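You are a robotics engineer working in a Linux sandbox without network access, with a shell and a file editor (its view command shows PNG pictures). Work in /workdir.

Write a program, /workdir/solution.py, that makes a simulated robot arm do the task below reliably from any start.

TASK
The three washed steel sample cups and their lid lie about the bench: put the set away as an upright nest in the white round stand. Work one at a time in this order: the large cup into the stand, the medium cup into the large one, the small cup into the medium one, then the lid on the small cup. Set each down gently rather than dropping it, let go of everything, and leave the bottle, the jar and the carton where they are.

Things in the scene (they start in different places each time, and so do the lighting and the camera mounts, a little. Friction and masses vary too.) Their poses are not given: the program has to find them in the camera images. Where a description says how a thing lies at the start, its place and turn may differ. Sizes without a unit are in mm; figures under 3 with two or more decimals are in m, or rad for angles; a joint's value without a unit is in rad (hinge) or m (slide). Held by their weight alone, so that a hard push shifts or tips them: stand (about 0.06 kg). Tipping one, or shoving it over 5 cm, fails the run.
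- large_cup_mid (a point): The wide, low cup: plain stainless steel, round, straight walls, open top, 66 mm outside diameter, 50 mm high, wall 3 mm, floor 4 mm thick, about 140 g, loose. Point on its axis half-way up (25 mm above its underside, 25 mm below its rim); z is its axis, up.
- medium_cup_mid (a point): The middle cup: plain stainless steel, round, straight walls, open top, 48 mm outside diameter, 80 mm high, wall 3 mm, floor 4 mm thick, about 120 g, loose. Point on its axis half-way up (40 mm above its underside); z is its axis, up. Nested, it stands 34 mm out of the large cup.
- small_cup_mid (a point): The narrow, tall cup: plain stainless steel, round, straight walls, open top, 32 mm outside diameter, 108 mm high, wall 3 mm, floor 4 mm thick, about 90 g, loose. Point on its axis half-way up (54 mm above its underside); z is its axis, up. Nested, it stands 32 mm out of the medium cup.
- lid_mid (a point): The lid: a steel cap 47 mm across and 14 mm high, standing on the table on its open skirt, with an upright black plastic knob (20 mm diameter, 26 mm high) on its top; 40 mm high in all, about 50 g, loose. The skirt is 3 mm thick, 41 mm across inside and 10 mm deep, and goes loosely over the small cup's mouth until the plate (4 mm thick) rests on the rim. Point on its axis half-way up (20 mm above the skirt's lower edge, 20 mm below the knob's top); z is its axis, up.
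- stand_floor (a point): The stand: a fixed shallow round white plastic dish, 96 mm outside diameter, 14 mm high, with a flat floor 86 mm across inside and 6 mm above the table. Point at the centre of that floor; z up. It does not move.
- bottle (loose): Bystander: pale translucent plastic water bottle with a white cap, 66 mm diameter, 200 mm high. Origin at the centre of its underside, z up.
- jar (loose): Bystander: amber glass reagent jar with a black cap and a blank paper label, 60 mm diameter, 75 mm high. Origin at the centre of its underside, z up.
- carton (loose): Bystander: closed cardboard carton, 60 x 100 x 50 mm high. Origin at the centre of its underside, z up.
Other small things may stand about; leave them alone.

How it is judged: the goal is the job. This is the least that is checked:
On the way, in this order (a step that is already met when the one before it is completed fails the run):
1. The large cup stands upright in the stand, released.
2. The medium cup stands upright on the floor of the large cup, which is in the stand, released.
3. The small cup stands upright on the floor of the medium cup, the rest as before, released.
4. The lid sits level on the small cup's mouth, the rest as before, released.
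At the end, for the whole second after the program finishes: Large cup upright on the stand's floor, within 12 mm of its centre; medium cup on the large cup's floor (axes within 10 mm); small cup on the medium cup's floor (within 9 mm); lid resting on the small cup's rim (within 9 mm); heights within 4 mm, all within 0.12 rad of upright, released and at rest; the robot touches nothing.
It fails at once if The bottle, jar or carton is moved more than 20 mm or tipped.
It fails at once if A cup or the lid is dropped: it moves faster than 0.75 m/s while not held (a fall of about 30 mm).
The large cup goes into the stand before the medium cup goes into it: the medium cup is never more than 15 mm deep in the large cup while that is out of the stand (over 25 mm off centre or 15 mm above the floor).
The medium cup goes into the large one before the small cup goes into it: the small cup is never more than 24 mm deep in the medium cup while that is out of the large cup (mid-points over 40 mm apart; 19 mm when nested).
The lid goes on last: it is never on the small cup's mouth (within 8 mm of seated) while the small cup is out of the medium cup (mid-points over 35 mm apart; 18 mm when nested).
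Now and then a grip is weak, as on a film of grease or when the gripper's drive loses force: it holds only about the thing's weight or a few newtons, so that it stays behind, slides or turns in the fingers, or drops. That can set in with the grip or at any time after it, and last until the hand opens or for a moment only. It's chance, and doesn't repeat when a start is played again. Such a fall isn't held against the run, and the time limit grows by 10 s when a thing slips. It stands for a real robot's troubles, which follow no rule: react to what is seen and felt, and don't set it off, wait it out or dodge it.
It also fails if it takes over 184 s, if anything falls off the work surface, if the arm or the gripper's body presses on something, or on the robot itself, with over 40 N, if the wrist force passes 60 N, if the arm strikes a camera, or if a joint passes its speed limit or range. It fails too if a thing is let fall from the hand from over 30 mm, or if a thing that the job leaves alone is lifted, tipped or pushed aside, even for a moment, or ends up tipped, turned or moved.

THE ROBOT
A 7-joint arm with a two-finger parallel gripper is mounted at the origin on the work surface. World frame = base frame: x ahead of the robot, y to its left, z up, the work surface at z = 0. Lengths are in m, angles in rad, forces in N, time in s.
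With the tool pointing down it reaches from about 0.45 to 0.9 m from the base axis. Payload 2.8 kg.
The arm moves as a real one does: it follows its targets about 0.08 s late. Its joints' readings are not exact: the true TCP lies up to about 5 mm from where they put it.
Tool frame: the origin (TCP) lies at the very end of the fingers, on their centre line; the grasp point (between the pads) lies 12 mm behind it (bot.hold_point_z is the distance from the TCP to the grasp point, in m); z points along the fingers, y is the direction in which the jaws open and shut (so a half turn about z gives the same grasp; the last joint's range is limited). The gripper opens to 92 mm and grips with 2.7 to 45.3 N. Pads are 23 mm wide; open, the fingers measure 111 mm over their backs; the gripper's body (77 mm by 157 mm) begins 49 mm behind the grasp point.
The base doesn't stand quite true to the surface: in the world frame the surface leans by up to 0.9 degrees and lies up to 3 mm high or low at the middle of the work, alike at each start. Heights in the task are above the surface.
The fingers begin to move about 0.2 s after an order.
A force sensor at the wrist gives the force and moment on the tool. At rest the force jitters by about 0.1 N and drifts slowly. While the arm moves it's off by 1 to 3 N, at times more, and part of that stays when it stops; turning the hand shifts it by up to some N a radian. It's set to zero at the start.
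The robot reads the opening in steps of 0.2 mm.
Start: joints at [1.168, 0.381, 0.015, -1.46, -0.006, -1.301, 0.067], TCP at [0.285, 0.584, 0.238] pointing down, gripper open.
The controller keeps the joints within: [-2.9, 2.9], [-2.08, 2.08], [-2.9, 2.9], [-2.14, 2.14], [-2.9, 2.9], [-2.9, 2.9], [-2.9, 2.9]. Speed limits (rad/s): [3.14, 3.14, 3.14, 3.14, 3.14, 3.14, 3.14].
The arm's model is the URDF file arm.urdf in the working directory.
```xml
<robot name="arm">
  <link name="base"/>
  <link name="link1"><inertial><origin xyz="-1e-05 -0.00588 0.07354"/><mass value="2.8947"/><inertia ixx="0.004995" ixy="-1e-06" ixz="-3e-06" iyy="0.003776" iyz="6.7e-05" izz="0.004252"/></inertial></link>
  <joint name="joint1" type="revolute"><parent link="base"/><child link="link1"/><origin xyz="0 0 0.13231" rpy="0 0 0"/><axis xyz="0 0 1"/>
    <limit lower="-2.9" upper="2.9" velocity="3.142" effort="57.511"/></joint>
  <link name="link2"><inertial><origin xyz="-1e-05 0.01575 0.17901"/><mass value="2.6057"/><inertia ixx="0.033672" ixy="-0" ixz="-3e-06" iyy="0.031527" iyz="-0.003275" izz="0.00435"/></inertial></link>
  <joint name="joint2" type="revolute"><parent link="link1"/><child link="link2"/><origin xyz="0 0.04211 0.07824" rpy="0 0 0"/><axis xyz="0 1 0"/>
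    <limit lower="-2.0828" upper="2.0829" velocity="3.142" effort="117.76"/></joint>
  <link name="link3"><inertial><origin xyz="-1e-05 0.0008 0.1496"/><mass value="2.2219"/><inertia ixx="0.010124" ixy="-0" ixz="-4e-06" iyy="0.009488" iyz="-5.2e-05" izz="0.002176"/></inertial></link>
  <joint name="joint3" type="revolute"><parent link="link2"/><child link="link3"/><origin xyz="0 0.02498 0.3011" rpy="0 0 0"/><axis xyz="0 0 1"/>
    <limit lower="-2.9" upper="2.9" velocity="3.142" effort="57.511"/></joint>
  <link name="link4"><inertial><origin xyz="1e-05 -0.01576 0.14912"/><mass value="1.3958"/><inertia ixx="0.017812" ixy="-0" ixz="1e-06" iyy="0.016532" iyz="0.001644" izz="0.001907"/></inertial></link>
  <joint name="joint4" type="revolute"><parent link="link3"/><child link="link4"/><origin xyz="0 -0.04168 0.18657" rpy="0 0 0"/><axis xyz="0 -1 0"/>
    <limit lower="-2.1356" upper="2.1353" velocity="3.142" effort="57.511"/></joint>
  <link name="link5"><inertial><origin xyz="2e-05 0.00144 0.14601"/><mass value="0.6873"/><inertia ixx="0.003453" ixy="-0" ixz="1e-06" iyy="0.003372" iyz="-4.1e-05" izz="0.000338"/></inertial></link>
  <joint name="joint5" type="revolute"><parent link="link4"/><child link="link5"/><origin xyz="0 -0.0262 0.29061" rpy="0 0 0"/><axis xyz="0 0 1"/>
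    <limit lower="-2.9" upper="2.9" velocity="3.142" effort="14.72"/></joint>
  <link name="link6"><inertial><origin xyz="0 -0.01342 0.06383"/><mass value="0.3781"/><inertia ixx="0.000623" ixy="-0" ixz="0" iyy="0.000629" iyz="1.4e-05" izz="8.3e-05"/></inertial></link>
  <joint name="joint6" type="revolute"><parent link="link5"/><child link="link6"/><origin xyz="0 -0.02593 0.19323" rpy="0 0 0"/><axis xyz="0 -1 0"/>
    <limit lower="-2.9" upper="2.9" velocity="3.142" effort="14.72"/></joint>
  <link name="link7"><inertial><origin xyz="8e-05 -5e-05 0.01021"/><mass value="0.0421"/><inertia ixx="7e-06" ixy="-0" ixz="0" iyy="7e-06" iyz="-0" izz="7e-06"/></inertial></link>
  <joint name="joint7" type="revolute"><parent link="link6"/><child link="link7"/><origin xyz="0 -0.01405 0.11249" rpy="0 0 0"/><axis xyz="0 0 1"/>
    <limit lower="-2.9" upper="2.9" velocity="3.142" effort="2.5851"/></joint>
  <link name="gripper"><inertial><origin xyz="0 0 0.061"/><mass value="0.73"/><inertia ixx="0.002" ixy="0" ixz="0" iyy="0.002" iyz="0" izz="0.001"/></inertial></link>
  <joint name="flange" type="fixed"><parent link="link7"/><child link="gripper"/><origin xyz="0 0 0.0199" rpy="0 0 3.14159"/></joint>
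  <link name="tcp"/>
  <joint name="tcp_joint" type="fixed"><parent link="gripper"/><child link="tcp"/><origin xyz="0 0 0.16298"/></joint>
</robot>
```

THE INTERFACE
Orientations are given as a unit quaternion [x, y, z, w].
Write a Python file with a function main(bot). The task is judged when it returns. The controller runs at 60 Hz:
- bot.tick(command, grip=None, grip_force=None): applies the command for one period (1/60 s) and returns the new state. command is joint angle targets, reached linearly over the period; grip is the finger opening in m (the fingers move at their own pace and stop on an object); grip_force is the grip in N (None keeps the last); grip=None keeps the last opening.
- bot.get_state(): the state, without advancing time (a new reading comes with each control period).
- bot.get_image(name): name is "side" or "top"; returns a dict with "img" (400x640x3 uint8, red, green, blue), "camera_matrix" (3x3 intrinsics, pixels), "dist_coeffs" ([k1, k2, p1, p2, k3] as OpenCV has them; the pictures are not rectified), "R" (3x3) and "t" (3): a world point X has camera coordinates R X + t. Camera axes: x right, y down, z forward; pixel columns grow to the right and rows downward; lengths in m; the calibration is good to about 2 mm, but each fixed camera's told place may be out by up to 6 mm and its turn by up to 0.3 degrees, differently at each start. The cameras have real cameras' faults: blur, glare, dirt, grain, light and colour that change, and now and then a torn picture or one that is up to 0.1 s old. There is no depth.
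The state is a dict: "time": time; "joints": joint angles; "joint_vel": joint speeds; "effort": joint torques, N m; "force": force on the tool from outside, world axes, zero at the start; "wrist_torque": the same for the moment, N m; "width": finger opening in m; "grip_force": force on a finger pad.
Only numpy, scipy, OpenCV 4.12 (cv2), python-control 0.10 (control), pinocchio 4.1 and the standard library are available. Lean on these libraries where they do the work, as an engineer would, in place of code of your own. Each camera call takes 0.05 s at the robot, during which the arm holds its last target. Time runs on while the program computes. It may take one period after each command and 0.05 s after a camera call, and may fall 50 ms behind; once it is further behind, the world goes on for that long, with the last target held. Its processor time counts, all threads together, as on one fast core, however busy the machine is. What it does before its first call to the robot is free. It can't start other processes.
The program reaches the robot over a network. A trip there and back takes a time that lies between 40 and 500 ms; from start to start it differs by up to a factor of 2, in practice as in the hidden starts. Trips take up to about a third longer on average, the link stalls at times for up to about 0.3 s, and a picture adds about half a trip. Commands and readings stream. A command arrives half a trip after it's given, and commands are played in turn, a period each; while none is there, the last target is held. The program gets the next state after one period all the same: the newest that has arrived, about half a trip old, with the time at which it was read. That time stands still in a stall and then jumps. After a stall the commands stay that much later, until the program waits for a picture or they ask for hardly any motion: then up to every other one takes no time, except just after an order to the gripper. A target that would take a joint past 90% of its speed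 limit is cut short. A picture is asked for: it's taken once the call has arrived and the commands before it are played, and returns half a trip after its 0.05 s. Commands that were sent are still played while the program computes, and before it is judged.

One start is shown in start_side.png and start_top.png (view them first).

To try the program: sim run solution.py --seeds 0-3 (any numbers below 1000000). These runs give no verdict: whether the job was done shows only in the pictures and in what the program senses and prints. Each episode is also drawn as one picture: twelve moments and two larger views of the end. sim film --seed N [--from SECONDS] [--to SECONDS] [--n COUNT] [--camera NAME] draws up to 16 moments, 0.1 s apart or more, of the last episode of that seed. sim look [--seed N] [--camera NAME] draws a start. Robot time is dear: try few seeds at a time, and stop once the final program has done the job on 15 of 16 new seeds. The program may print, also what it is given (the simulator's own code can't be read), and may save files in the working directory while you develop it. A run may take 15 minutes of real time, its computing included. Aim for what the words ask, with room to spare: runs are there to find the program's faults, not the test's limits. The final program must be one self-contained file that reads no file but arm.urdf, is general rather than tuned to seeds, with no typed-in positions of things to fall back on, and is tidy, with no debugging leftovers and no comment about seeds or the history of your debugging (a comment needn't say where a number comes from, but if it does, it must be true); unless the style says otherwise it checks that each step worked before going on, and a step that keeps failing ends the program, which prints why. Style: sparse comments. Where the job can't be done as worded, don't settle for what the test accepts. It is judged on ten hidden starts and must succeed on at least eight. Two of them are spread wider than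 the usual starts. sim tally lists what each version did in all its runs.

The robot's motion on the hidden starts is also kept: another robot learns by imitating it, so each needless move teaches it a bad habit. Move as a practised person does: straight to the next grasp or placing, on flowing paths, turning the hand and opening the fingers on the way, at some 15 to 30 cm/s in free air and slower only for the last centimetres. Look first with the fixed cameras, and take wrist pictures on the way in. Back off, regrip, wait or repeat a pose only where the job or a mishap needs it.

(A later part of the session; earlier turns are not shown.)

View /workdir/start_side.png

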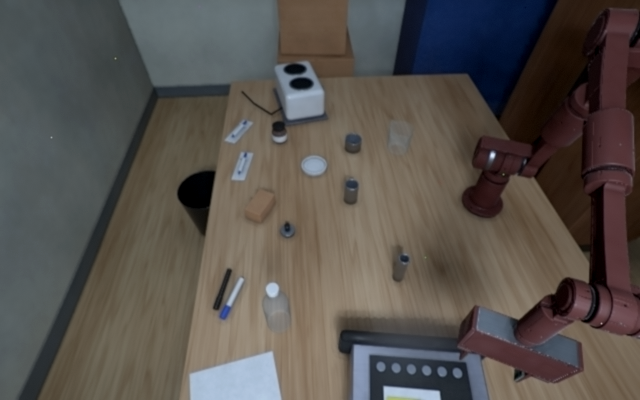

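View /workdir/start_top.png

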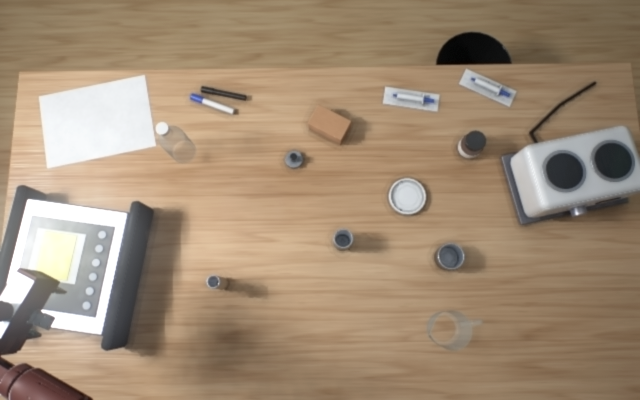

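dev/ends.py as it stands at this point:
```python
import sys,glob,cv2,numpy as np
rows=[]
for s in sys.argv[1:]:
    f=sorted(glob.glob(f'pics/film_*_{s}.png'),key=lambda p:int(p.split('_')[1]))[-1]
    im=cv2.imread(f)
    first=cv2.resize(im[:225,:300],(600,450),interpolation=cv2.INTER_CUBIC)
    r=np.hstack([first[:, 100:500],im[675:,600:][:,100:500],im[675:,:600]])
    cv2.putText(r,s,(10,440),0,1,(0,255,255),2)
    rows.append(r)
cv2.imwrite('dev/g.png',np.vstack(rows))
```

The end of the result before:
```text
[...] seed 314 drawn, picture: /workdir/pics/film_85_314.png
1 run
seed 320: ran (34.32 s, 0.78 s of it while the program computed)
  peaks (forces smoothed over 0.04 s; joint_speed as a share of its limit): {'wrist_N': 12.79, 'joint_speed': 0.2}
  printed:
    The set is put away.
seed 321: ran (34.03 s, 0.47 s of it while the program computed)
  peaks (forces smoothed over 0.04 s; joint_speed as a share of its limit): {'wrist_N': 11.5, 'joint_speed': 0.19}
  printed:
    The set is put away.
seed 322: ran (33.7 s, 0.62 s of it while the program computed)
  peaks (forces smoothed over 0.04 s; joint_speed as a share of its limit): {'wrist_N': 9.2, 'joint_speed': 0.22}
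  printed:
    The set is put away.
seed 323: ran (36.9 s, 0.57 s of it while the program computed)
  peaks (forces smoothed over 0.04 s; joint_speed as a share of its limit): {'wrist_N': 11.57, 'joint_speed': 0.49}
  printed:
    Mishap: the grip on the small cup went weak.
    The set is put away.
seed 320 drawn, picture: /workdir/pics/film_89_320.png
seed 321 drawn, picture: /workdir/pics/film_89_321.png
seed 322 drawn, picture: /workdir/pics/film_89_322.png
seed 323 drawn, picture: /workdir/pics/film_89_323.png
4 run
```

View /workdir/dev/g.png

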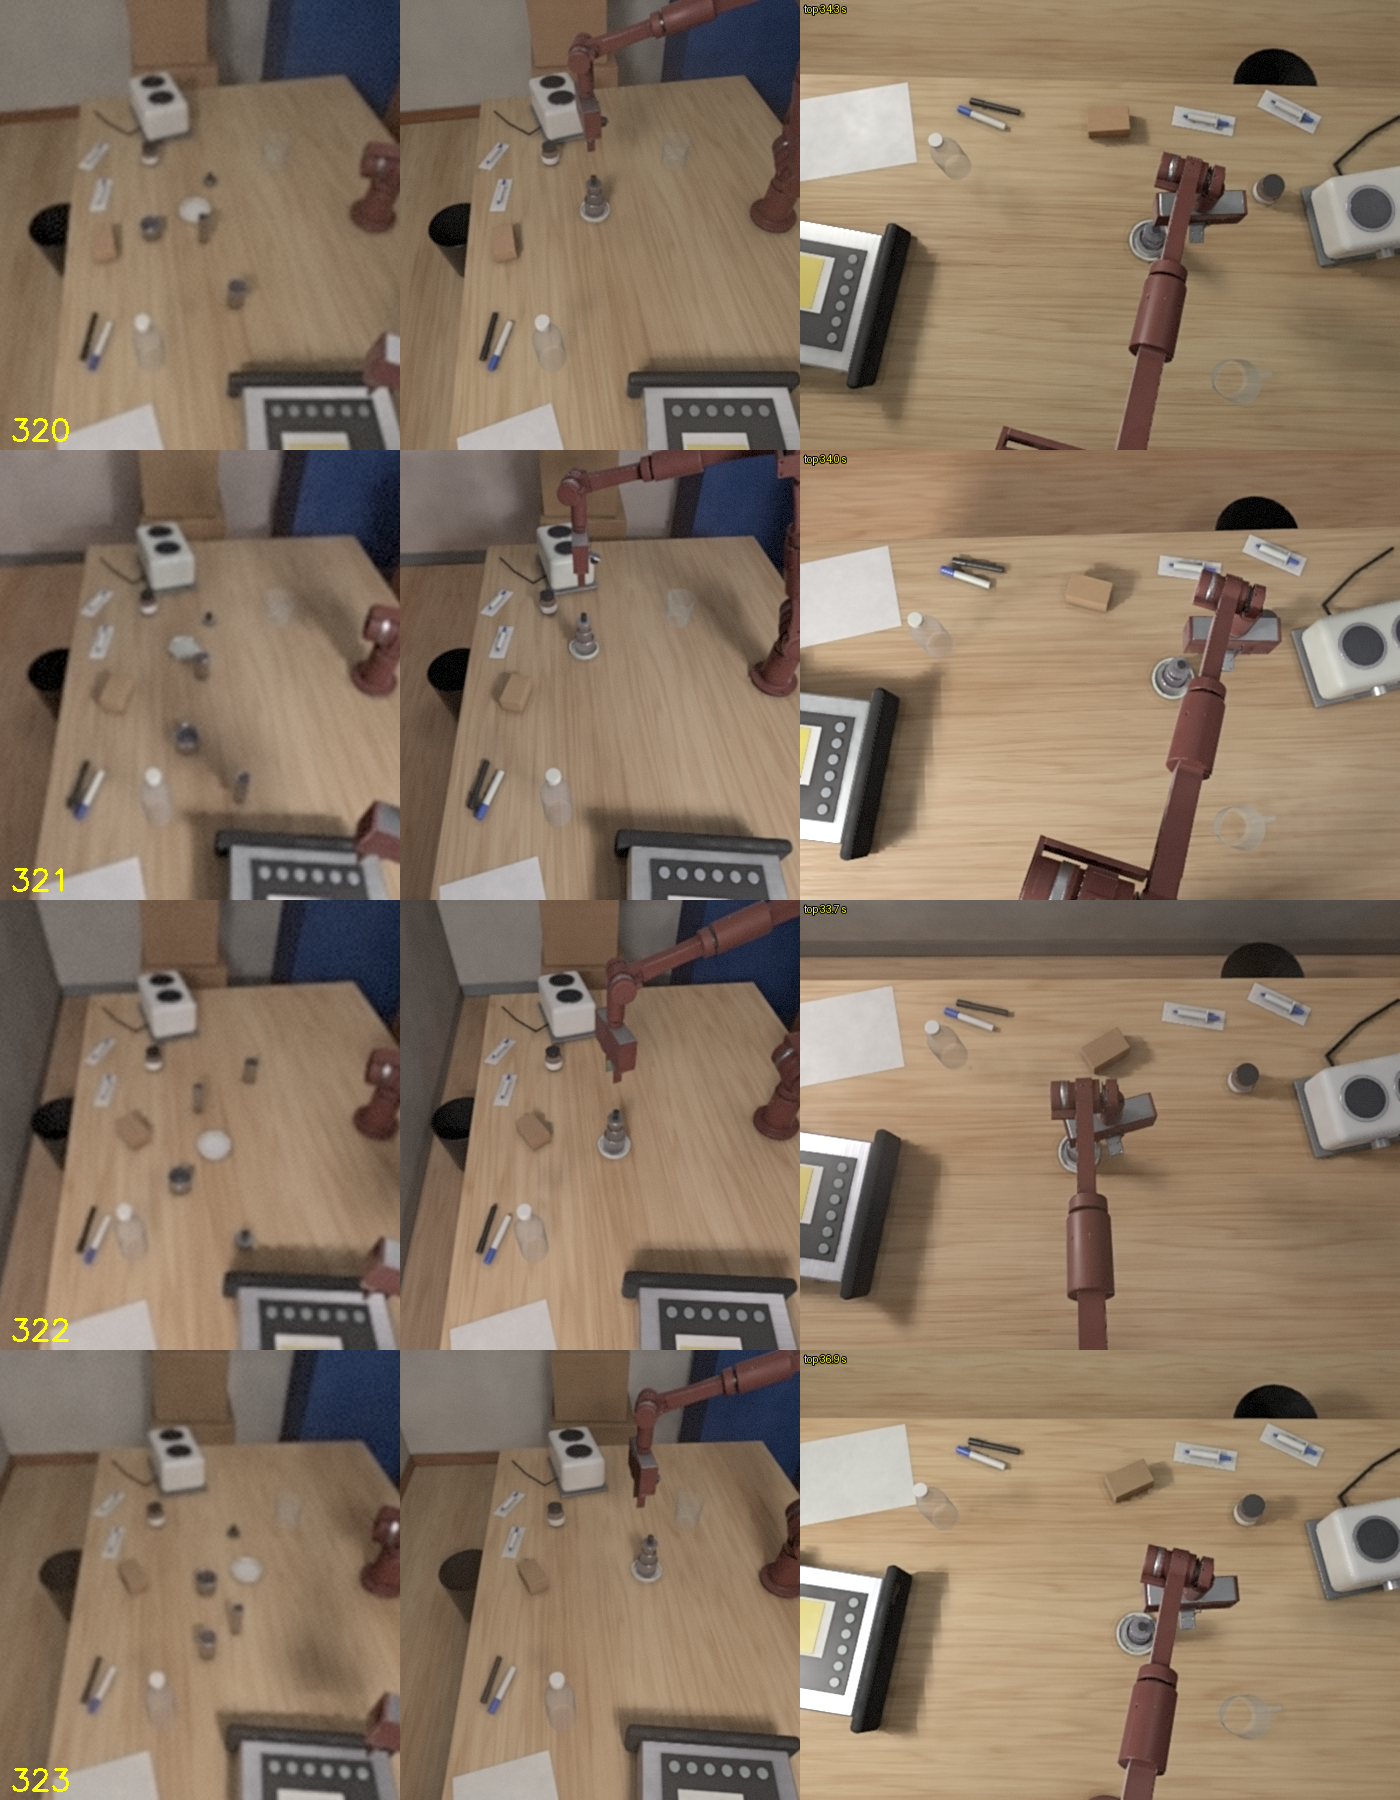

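```bash
cd /workdir && sim run solution.py --seeds 324-327; python dev/ends.py 324 325 326 327
```

View /workdir/dev/g.png

```text
seed 324: ran (36.38 s, 0.53 s of it while the program computed)
  peaks (forces smoothed over 0.04 s; joint_speed as a share of its limit): {'wrist_N': 11.79, 'joint_speed': 0.29}
  printed:
    The set is put away.
seed 325: ran (33.31 s, 0.48 s of it while the program computed)
  peaks (forces smoothed over 0.04 s; joint_speed as a share of its limit): {'wrist_N': 9.8, 'joint_speed': 0.34}
  printed:
    The set is put away.
seed 326: ran (40.55 s, 0.76 s of it while the program computed)
  peaks (forces smoothed over 0.04 s; joint_speed as a share of its limit): {'wrist_N': 13.43, 'joint_speed': 0.3}
  printed:
    Mishap: the grip on the medium cup went weak.
    The set is put away.
seed 327: ran (38.61 s, 0.46 s of it while the program computed)
  peaks (forces smoothed over 0.04 s; joint_speed as a share of its limit): {'wrist_N': 11.47, 'joint_speed': 0.22}
  printed:
    Mishap: the grip on the small cup went weak.
    The set is put away.
seed 324 drawn, picture: /workdir/pics/film_93_324.png
seed 325 drawn, picture: /workdir/pics/film_93_325.png
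seed 326 drawn, picture: /workdir/pics/film_93_326.png
seed 327 drawn, picture: /workdir/pics/film_93_327.png
4 run
```

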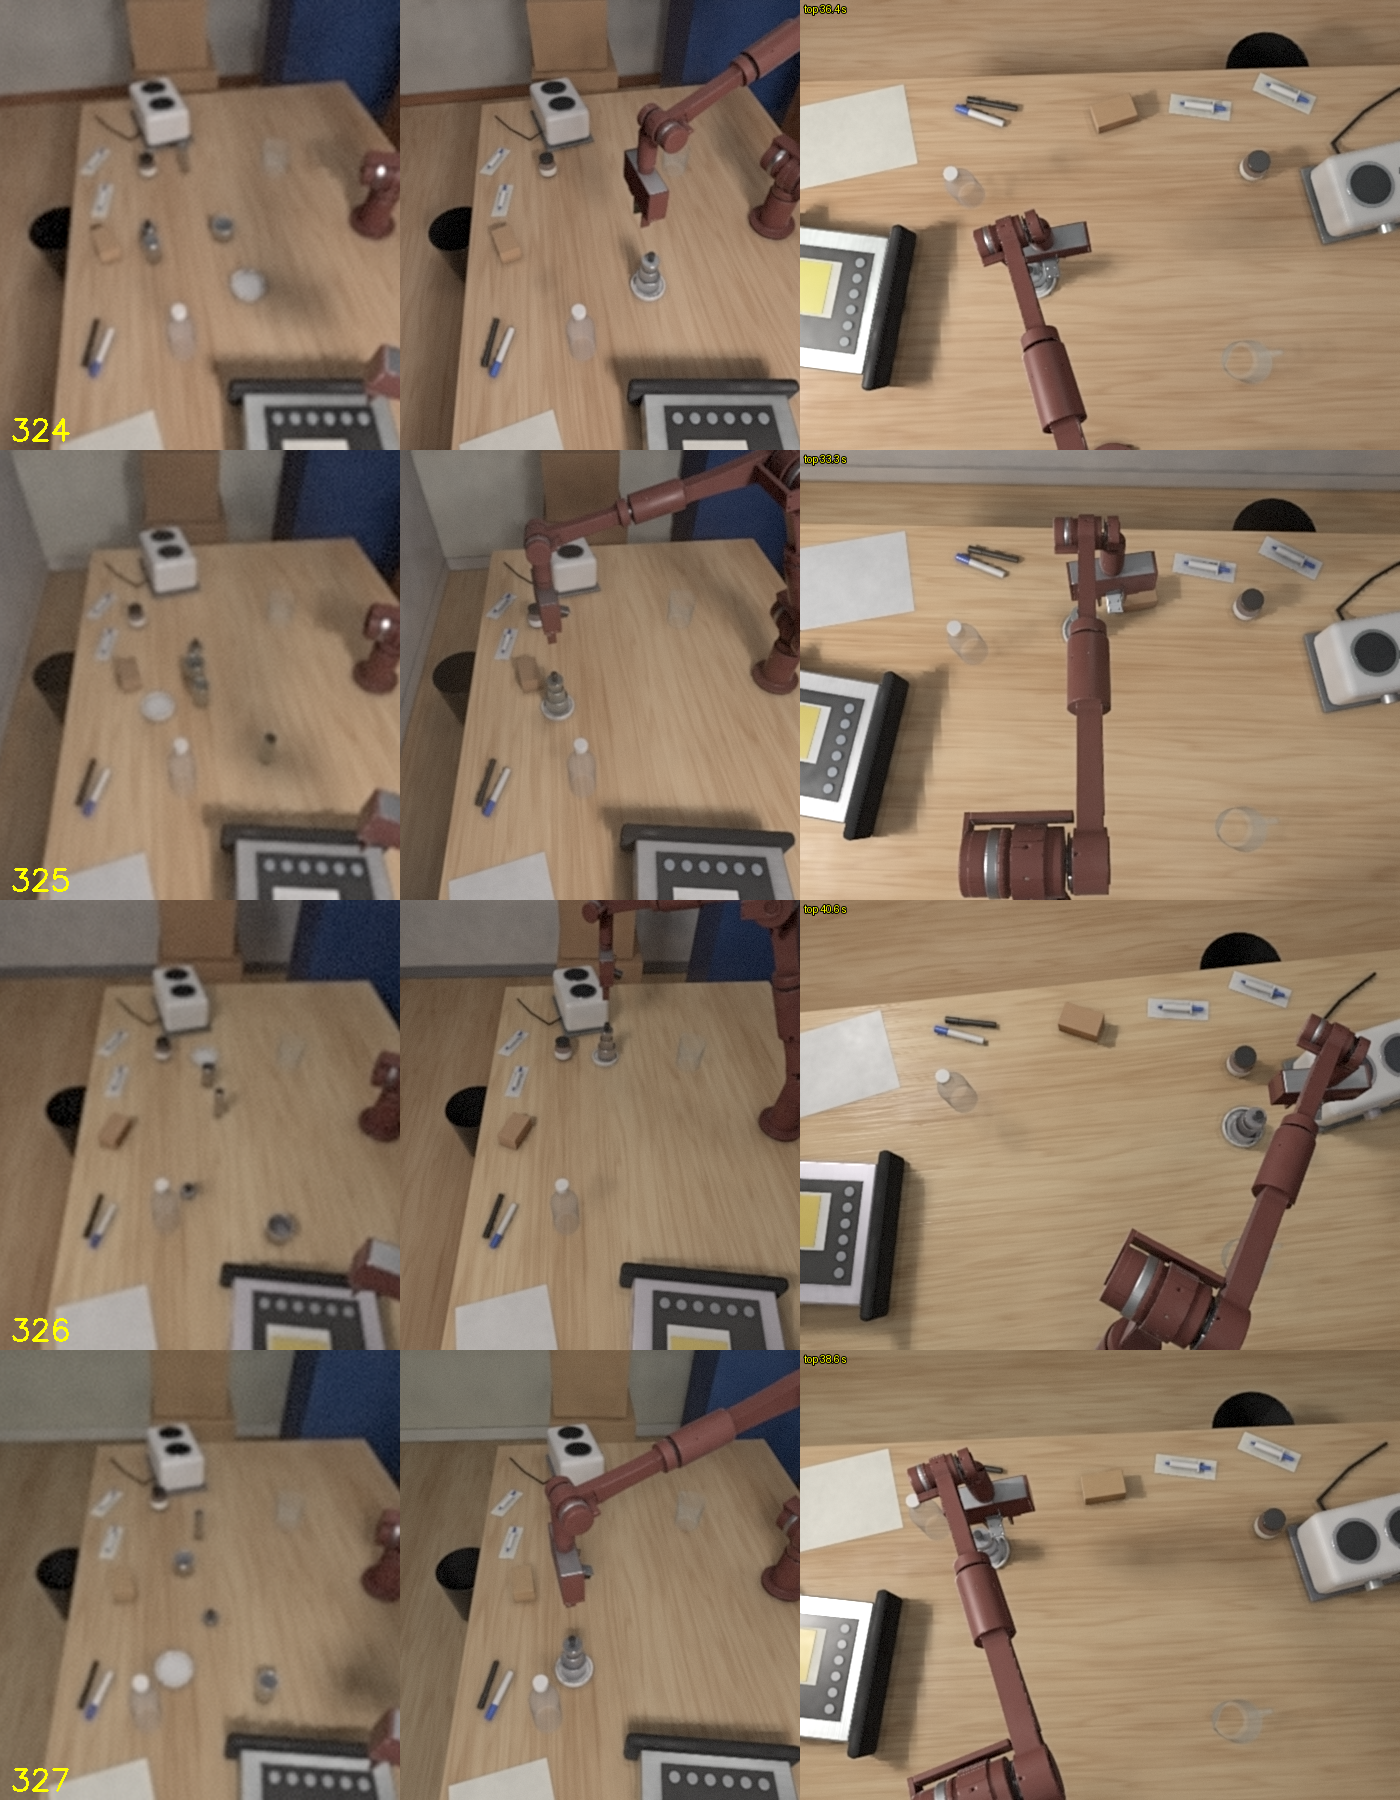

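```bash
cd /workdir && sim run solution.py --seeds 328-331; python dev/ends.py 328 329 330 331
```

View /workdir/dev/g.png

```text
seed 328: ran (33.62 s, 0.26 s of it while the program computed)
  peaks (forces smoothed over 0.04 s; joint_speed as a share of its limit): {'wrist_N': 12.26, 'joint_speed': 0.23}
  printed:
    The set is put away.
seed 329: ran (34.13 s, 0.51 s of it while the program computed)
  peaks (forces smoothed over 0.04 s; joint_speed as a share of its limit): {'wrist_N': 10.08, 'joint_speed': 0.22}
  printed:
    The set is put away.
seed 330: ran (32.42 s, 0.56 s of it while the program computed)
  peaks (forces smoothed over 0.04 s; joint_speed as a share of its limit): {'wrist_N': 16.78, 'joint_speed': 0.47}
  printed:
    The set is put away.
seed 331: ran (39.39 s, 0.5 s of it while the program computed)
  peaks (forces smoothed over 0.04 s; joint_speed as a share of its limit): {'wrist_N': 14.33, 'joint_speed': 0.2}
  printed:
    Mishap: the grip on the small cup went weak.
    The set is put away.
seed 328 drawn, picture: /workdir/pics/film_97_328.png
seed 329 drawn, picture: /workdir/pics/film_97_329.png
seed 330 drawn, picture: /workdir/pics/film_97_330.png
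seed 331 drawn, picture: /workdir/pics/film_97_331.png
4 run
```

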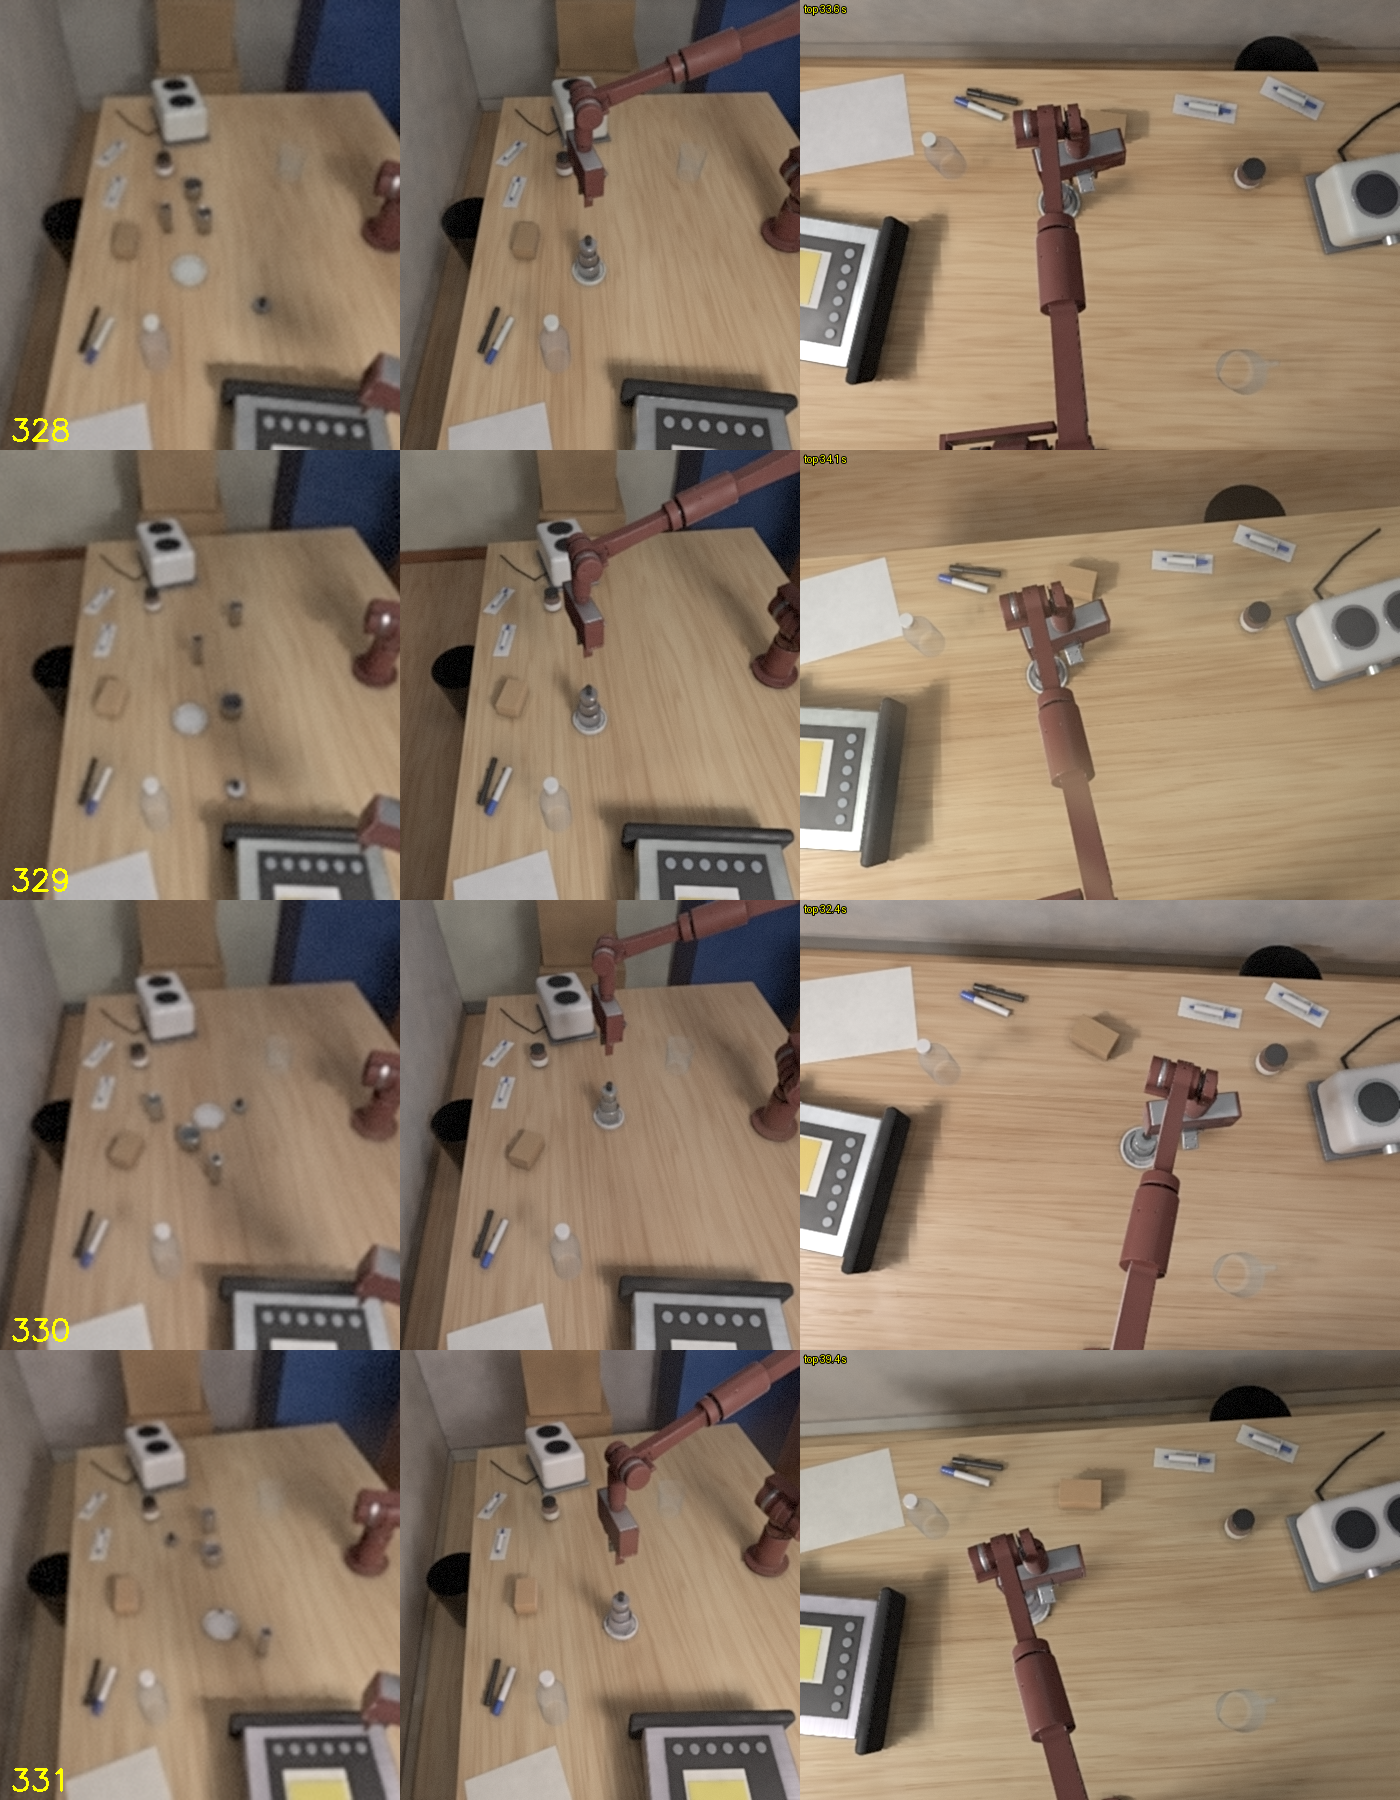

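```bash
cd /workdir && sim run solution.py --seeds 332-335; python dev/ends.py 332 333 334 335; md5sum solution.py; sim tally
```

View /workdir/dev/g.png

```text
seed 332: ran (40.03 s, 0.4 s of it while the program computed)
  peaks (forces smoothed over 0.04 s; joint_speed as a share of its limit): {'wrist_N': 13.57, 'joint_speed': 0.21}
  printed:
    The set is put away.
seed 333: ran (34.24 s, 0.33 s of it while the program computed)
  peaks (forces smoothed over 0.04 s; joint_speed as a share of its limit): {'wrist_N': 12.44, 'joint_speed': 0.38}
  printed:
    The set is put away.
seed 334: ran (46.31 s, 1.2 s of it while the program computed)
  peaks (forces smoothed over 0.04 s; joint_speed as a share of its limit): {'wrist_N': 5.34, 'joint_speed': 0.31}
  printed:
    The set is put away.
seed 335: ran (36.44 s, 0.5 s of it while the program computed)
  peaks (forces smoothed over 0.04 s; joint_speed as a share of its limit): {'wrist_N': 10.95, 'joint_speed': 0.29}
  printed:
    The set is put away.
seed 332 drawn, picture: /workdir/pics/film_101_332.png
seed 333 drawn, picture: /workdir/pics/film_101_333.png
seed 334 drawn, picture: /workdir/pics/film_101_334.png
seed 335 drawn, picture: /workdir/pics/film_101_335.png
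4 run
4ffc3bd485ef68adc9bff1e021b1cf08  solution.py
versions 1-3: 14 runs
version 4, dev/wrap.py: 3 runs, on seeds 0-1; peak wrist force 11 N, highest fall 0 mm, largest shift of a thing to be left alone 0 mm
version 5, dev/drop.py: 3 runs, on seeds 4,17,23; peak wrist force 4 N, highest fall 124 mm, largest shift of a thing to be left alone 0 mm
version 6, dev/wrap.py: 1 runs, on seeds 23; peak wrist force 15 N, highest fall 94 mm, largest shift of a thing to be left alone 0 mm
version 7, dev/wrap.py: 2 runs, on seeds 4,17; peak wrist force 16 N, highest fall 107 mm, largest shift of a thing to be left alone 8 mm
version 8, dev/lay.py: 3 runs, on seeds 1,13,22; peak wrist force 19 N, highest fall 0 mm, largest shift of a thing to be left alone 0 mm
version 9, dev/wrap.py: 6 runs, on seeds 100-105; peak wrist force 18 N, highest fall 0 mm, largest shift of a thing to be left alone 0 mm
version 10, dev/wrap.py: 5 runs, on seeds 4,105,307,317; peak wrist force 22 N, highest fall 103 mm, largest shift of a thing to be left alone 3 mm
version 11, dev/cap.py: 30 runs, on seeds 200-229; peak wrist force 0 N, highest fall 0 mm, largest shift of a thing to be left alone 0 mm
version 12, solution.py: 8 runs, on seeds 300-307; peak wrist force 19 N, highest fall 0 mm, largest shift of a thing to be left alone 0 mm
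version 13, solution.py: 8 runs, on seeds 310-317; peak wrist force 24 N, highest fall 0 mm, largest shift of a thing to be left alone 0 mm
version 14, dev/cap2.py: 1 runs, on seeds 314; peak wrist force 0 N, highest fall 0 mm, largest shift of a thing to be left alone 0 mm
version 15, solution.py as it stands: 17 runs, on seeds 314,320-335; peak wrist force 17 N, highest fall 0 mm, largest shift of a thing to be left alone 0 mm
```

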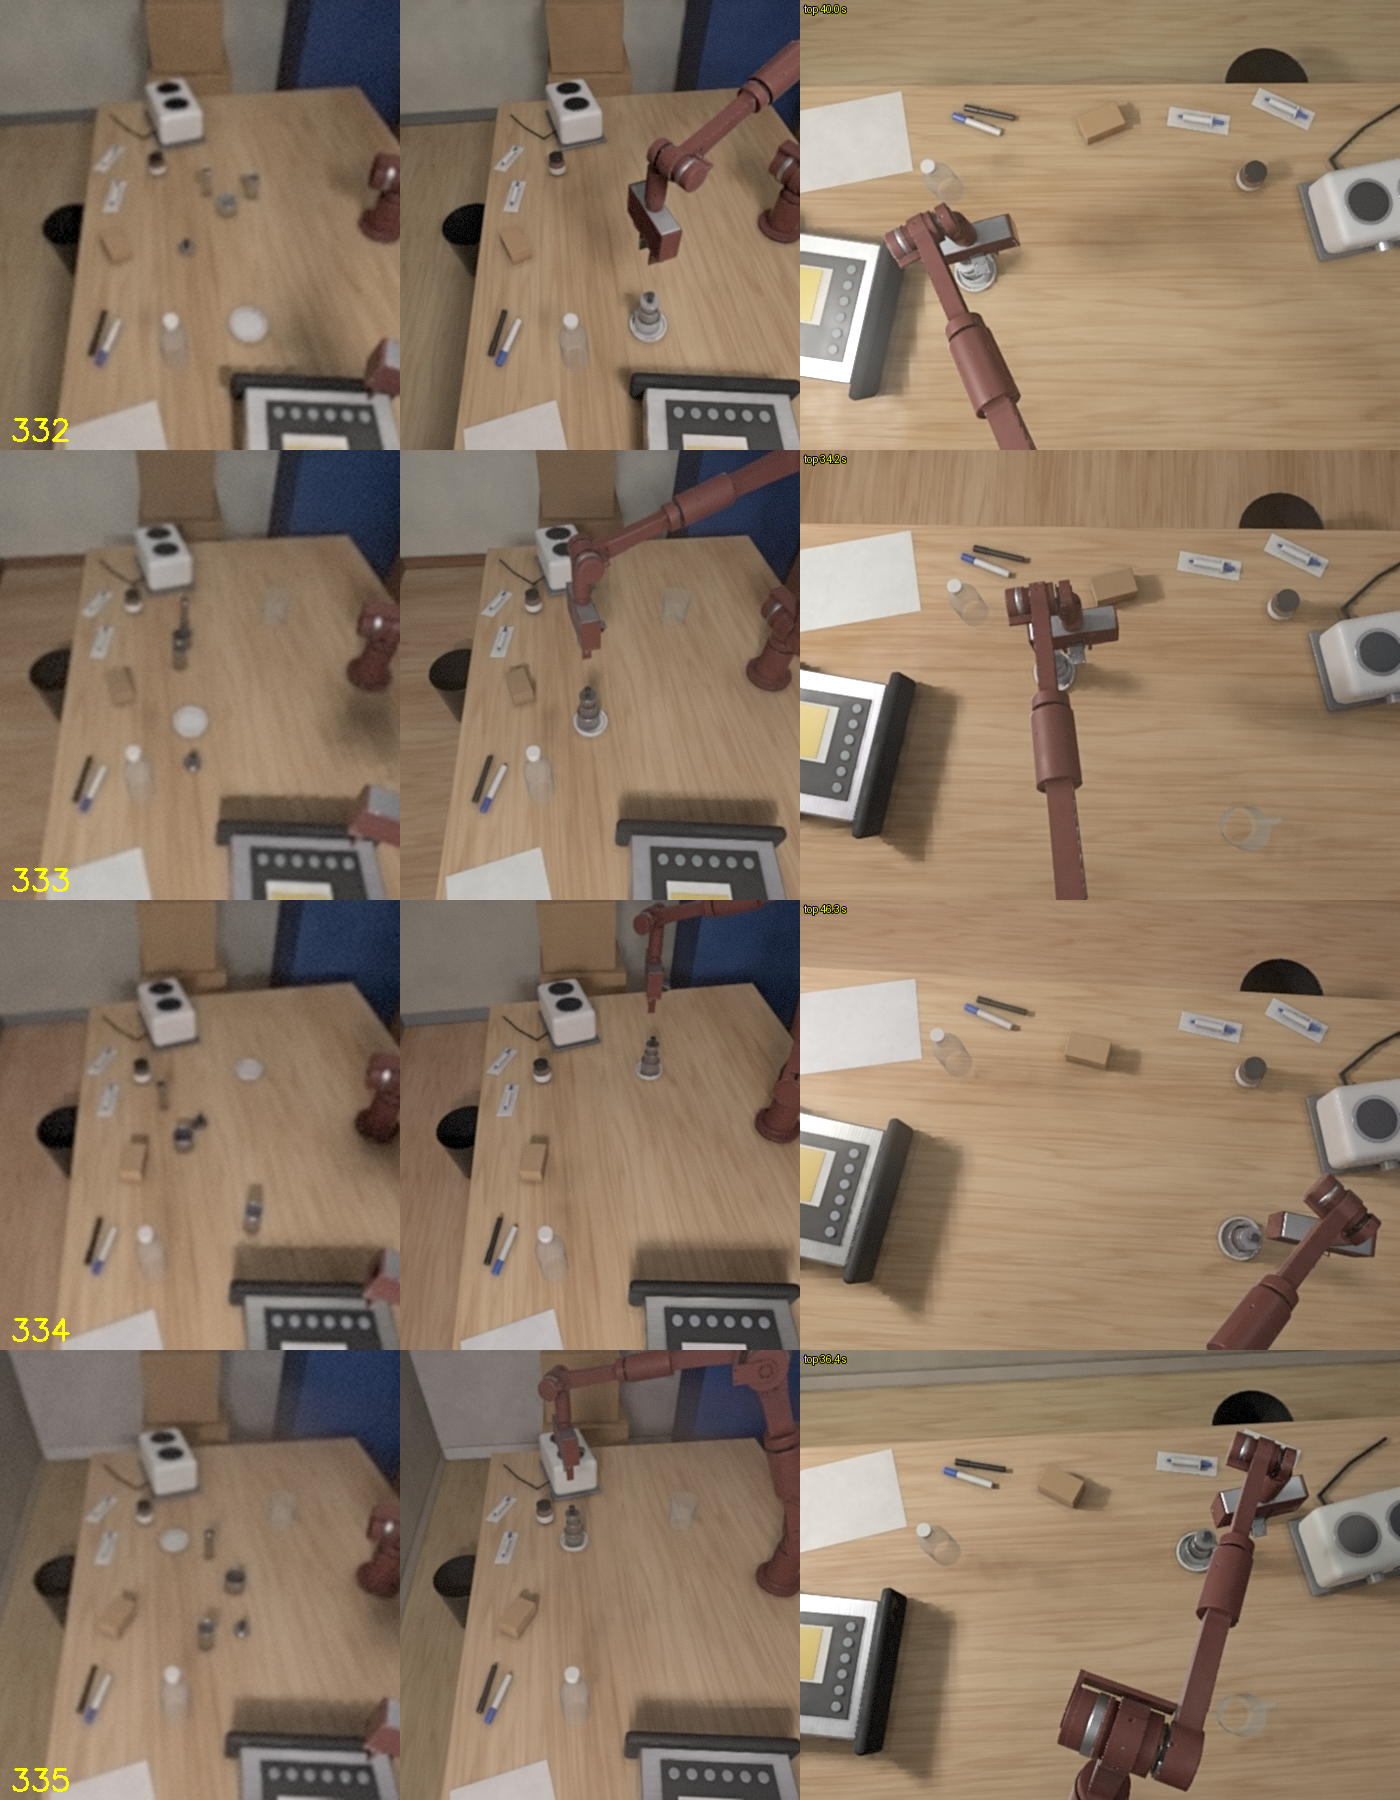

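```bash
cd /workdir && sim film --seed 334 --from 7 --to 26 --n 16 --camera side; python - <<'E'
import cv2,numpy as np,glob
im=cv2.imread('pics/film_101_334.png')[675:]
a=im[160-45:160+35,600+350-35:600+350+35]; b=im[338-40:338+40,442-35:442+35]
cv2.imwrite('dev/z0.png',cv2.resize(np.hstack([a,b]),None,fx=7,fy=7,interpolation=cv2.INTER_CUBIC))
E
ls pics | grep part
```

View /workdir/pics/part_6_334.png

View /workdir/dev/z0.png

```text
picture: /workdir/pics/part_6_334.png
part_0_0.png
part_1_4.png
part_2_4.png
part_3_307.png
part_4_317.png
part_5_314.png
part_6_334.png
```

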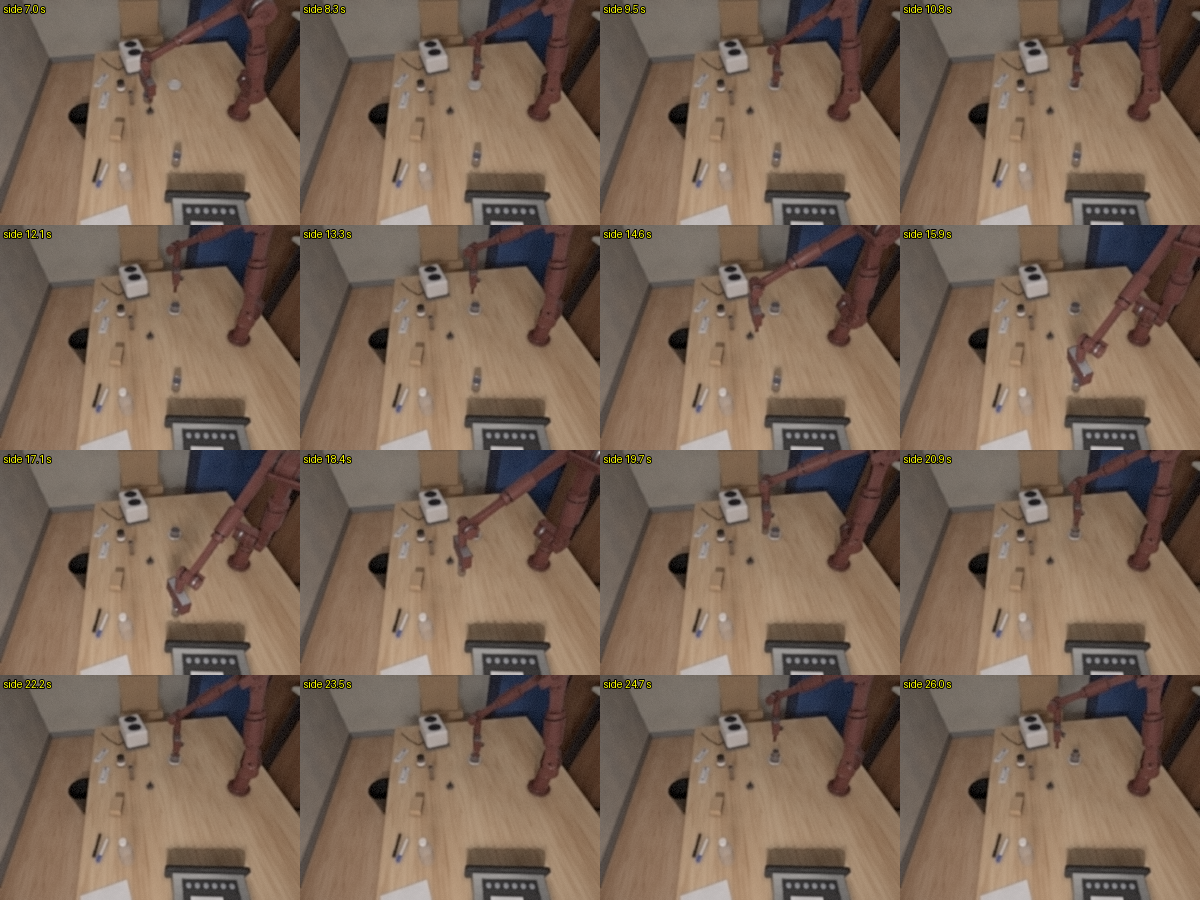

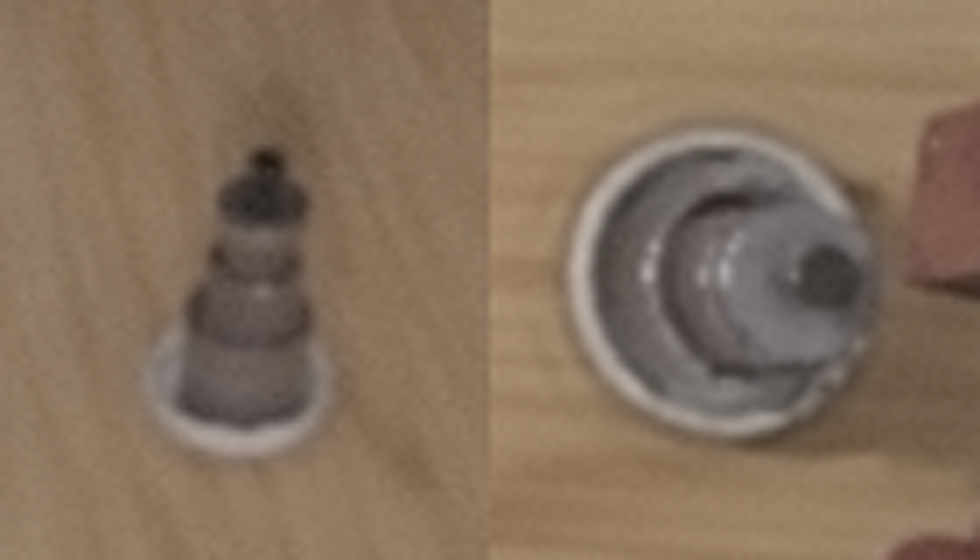

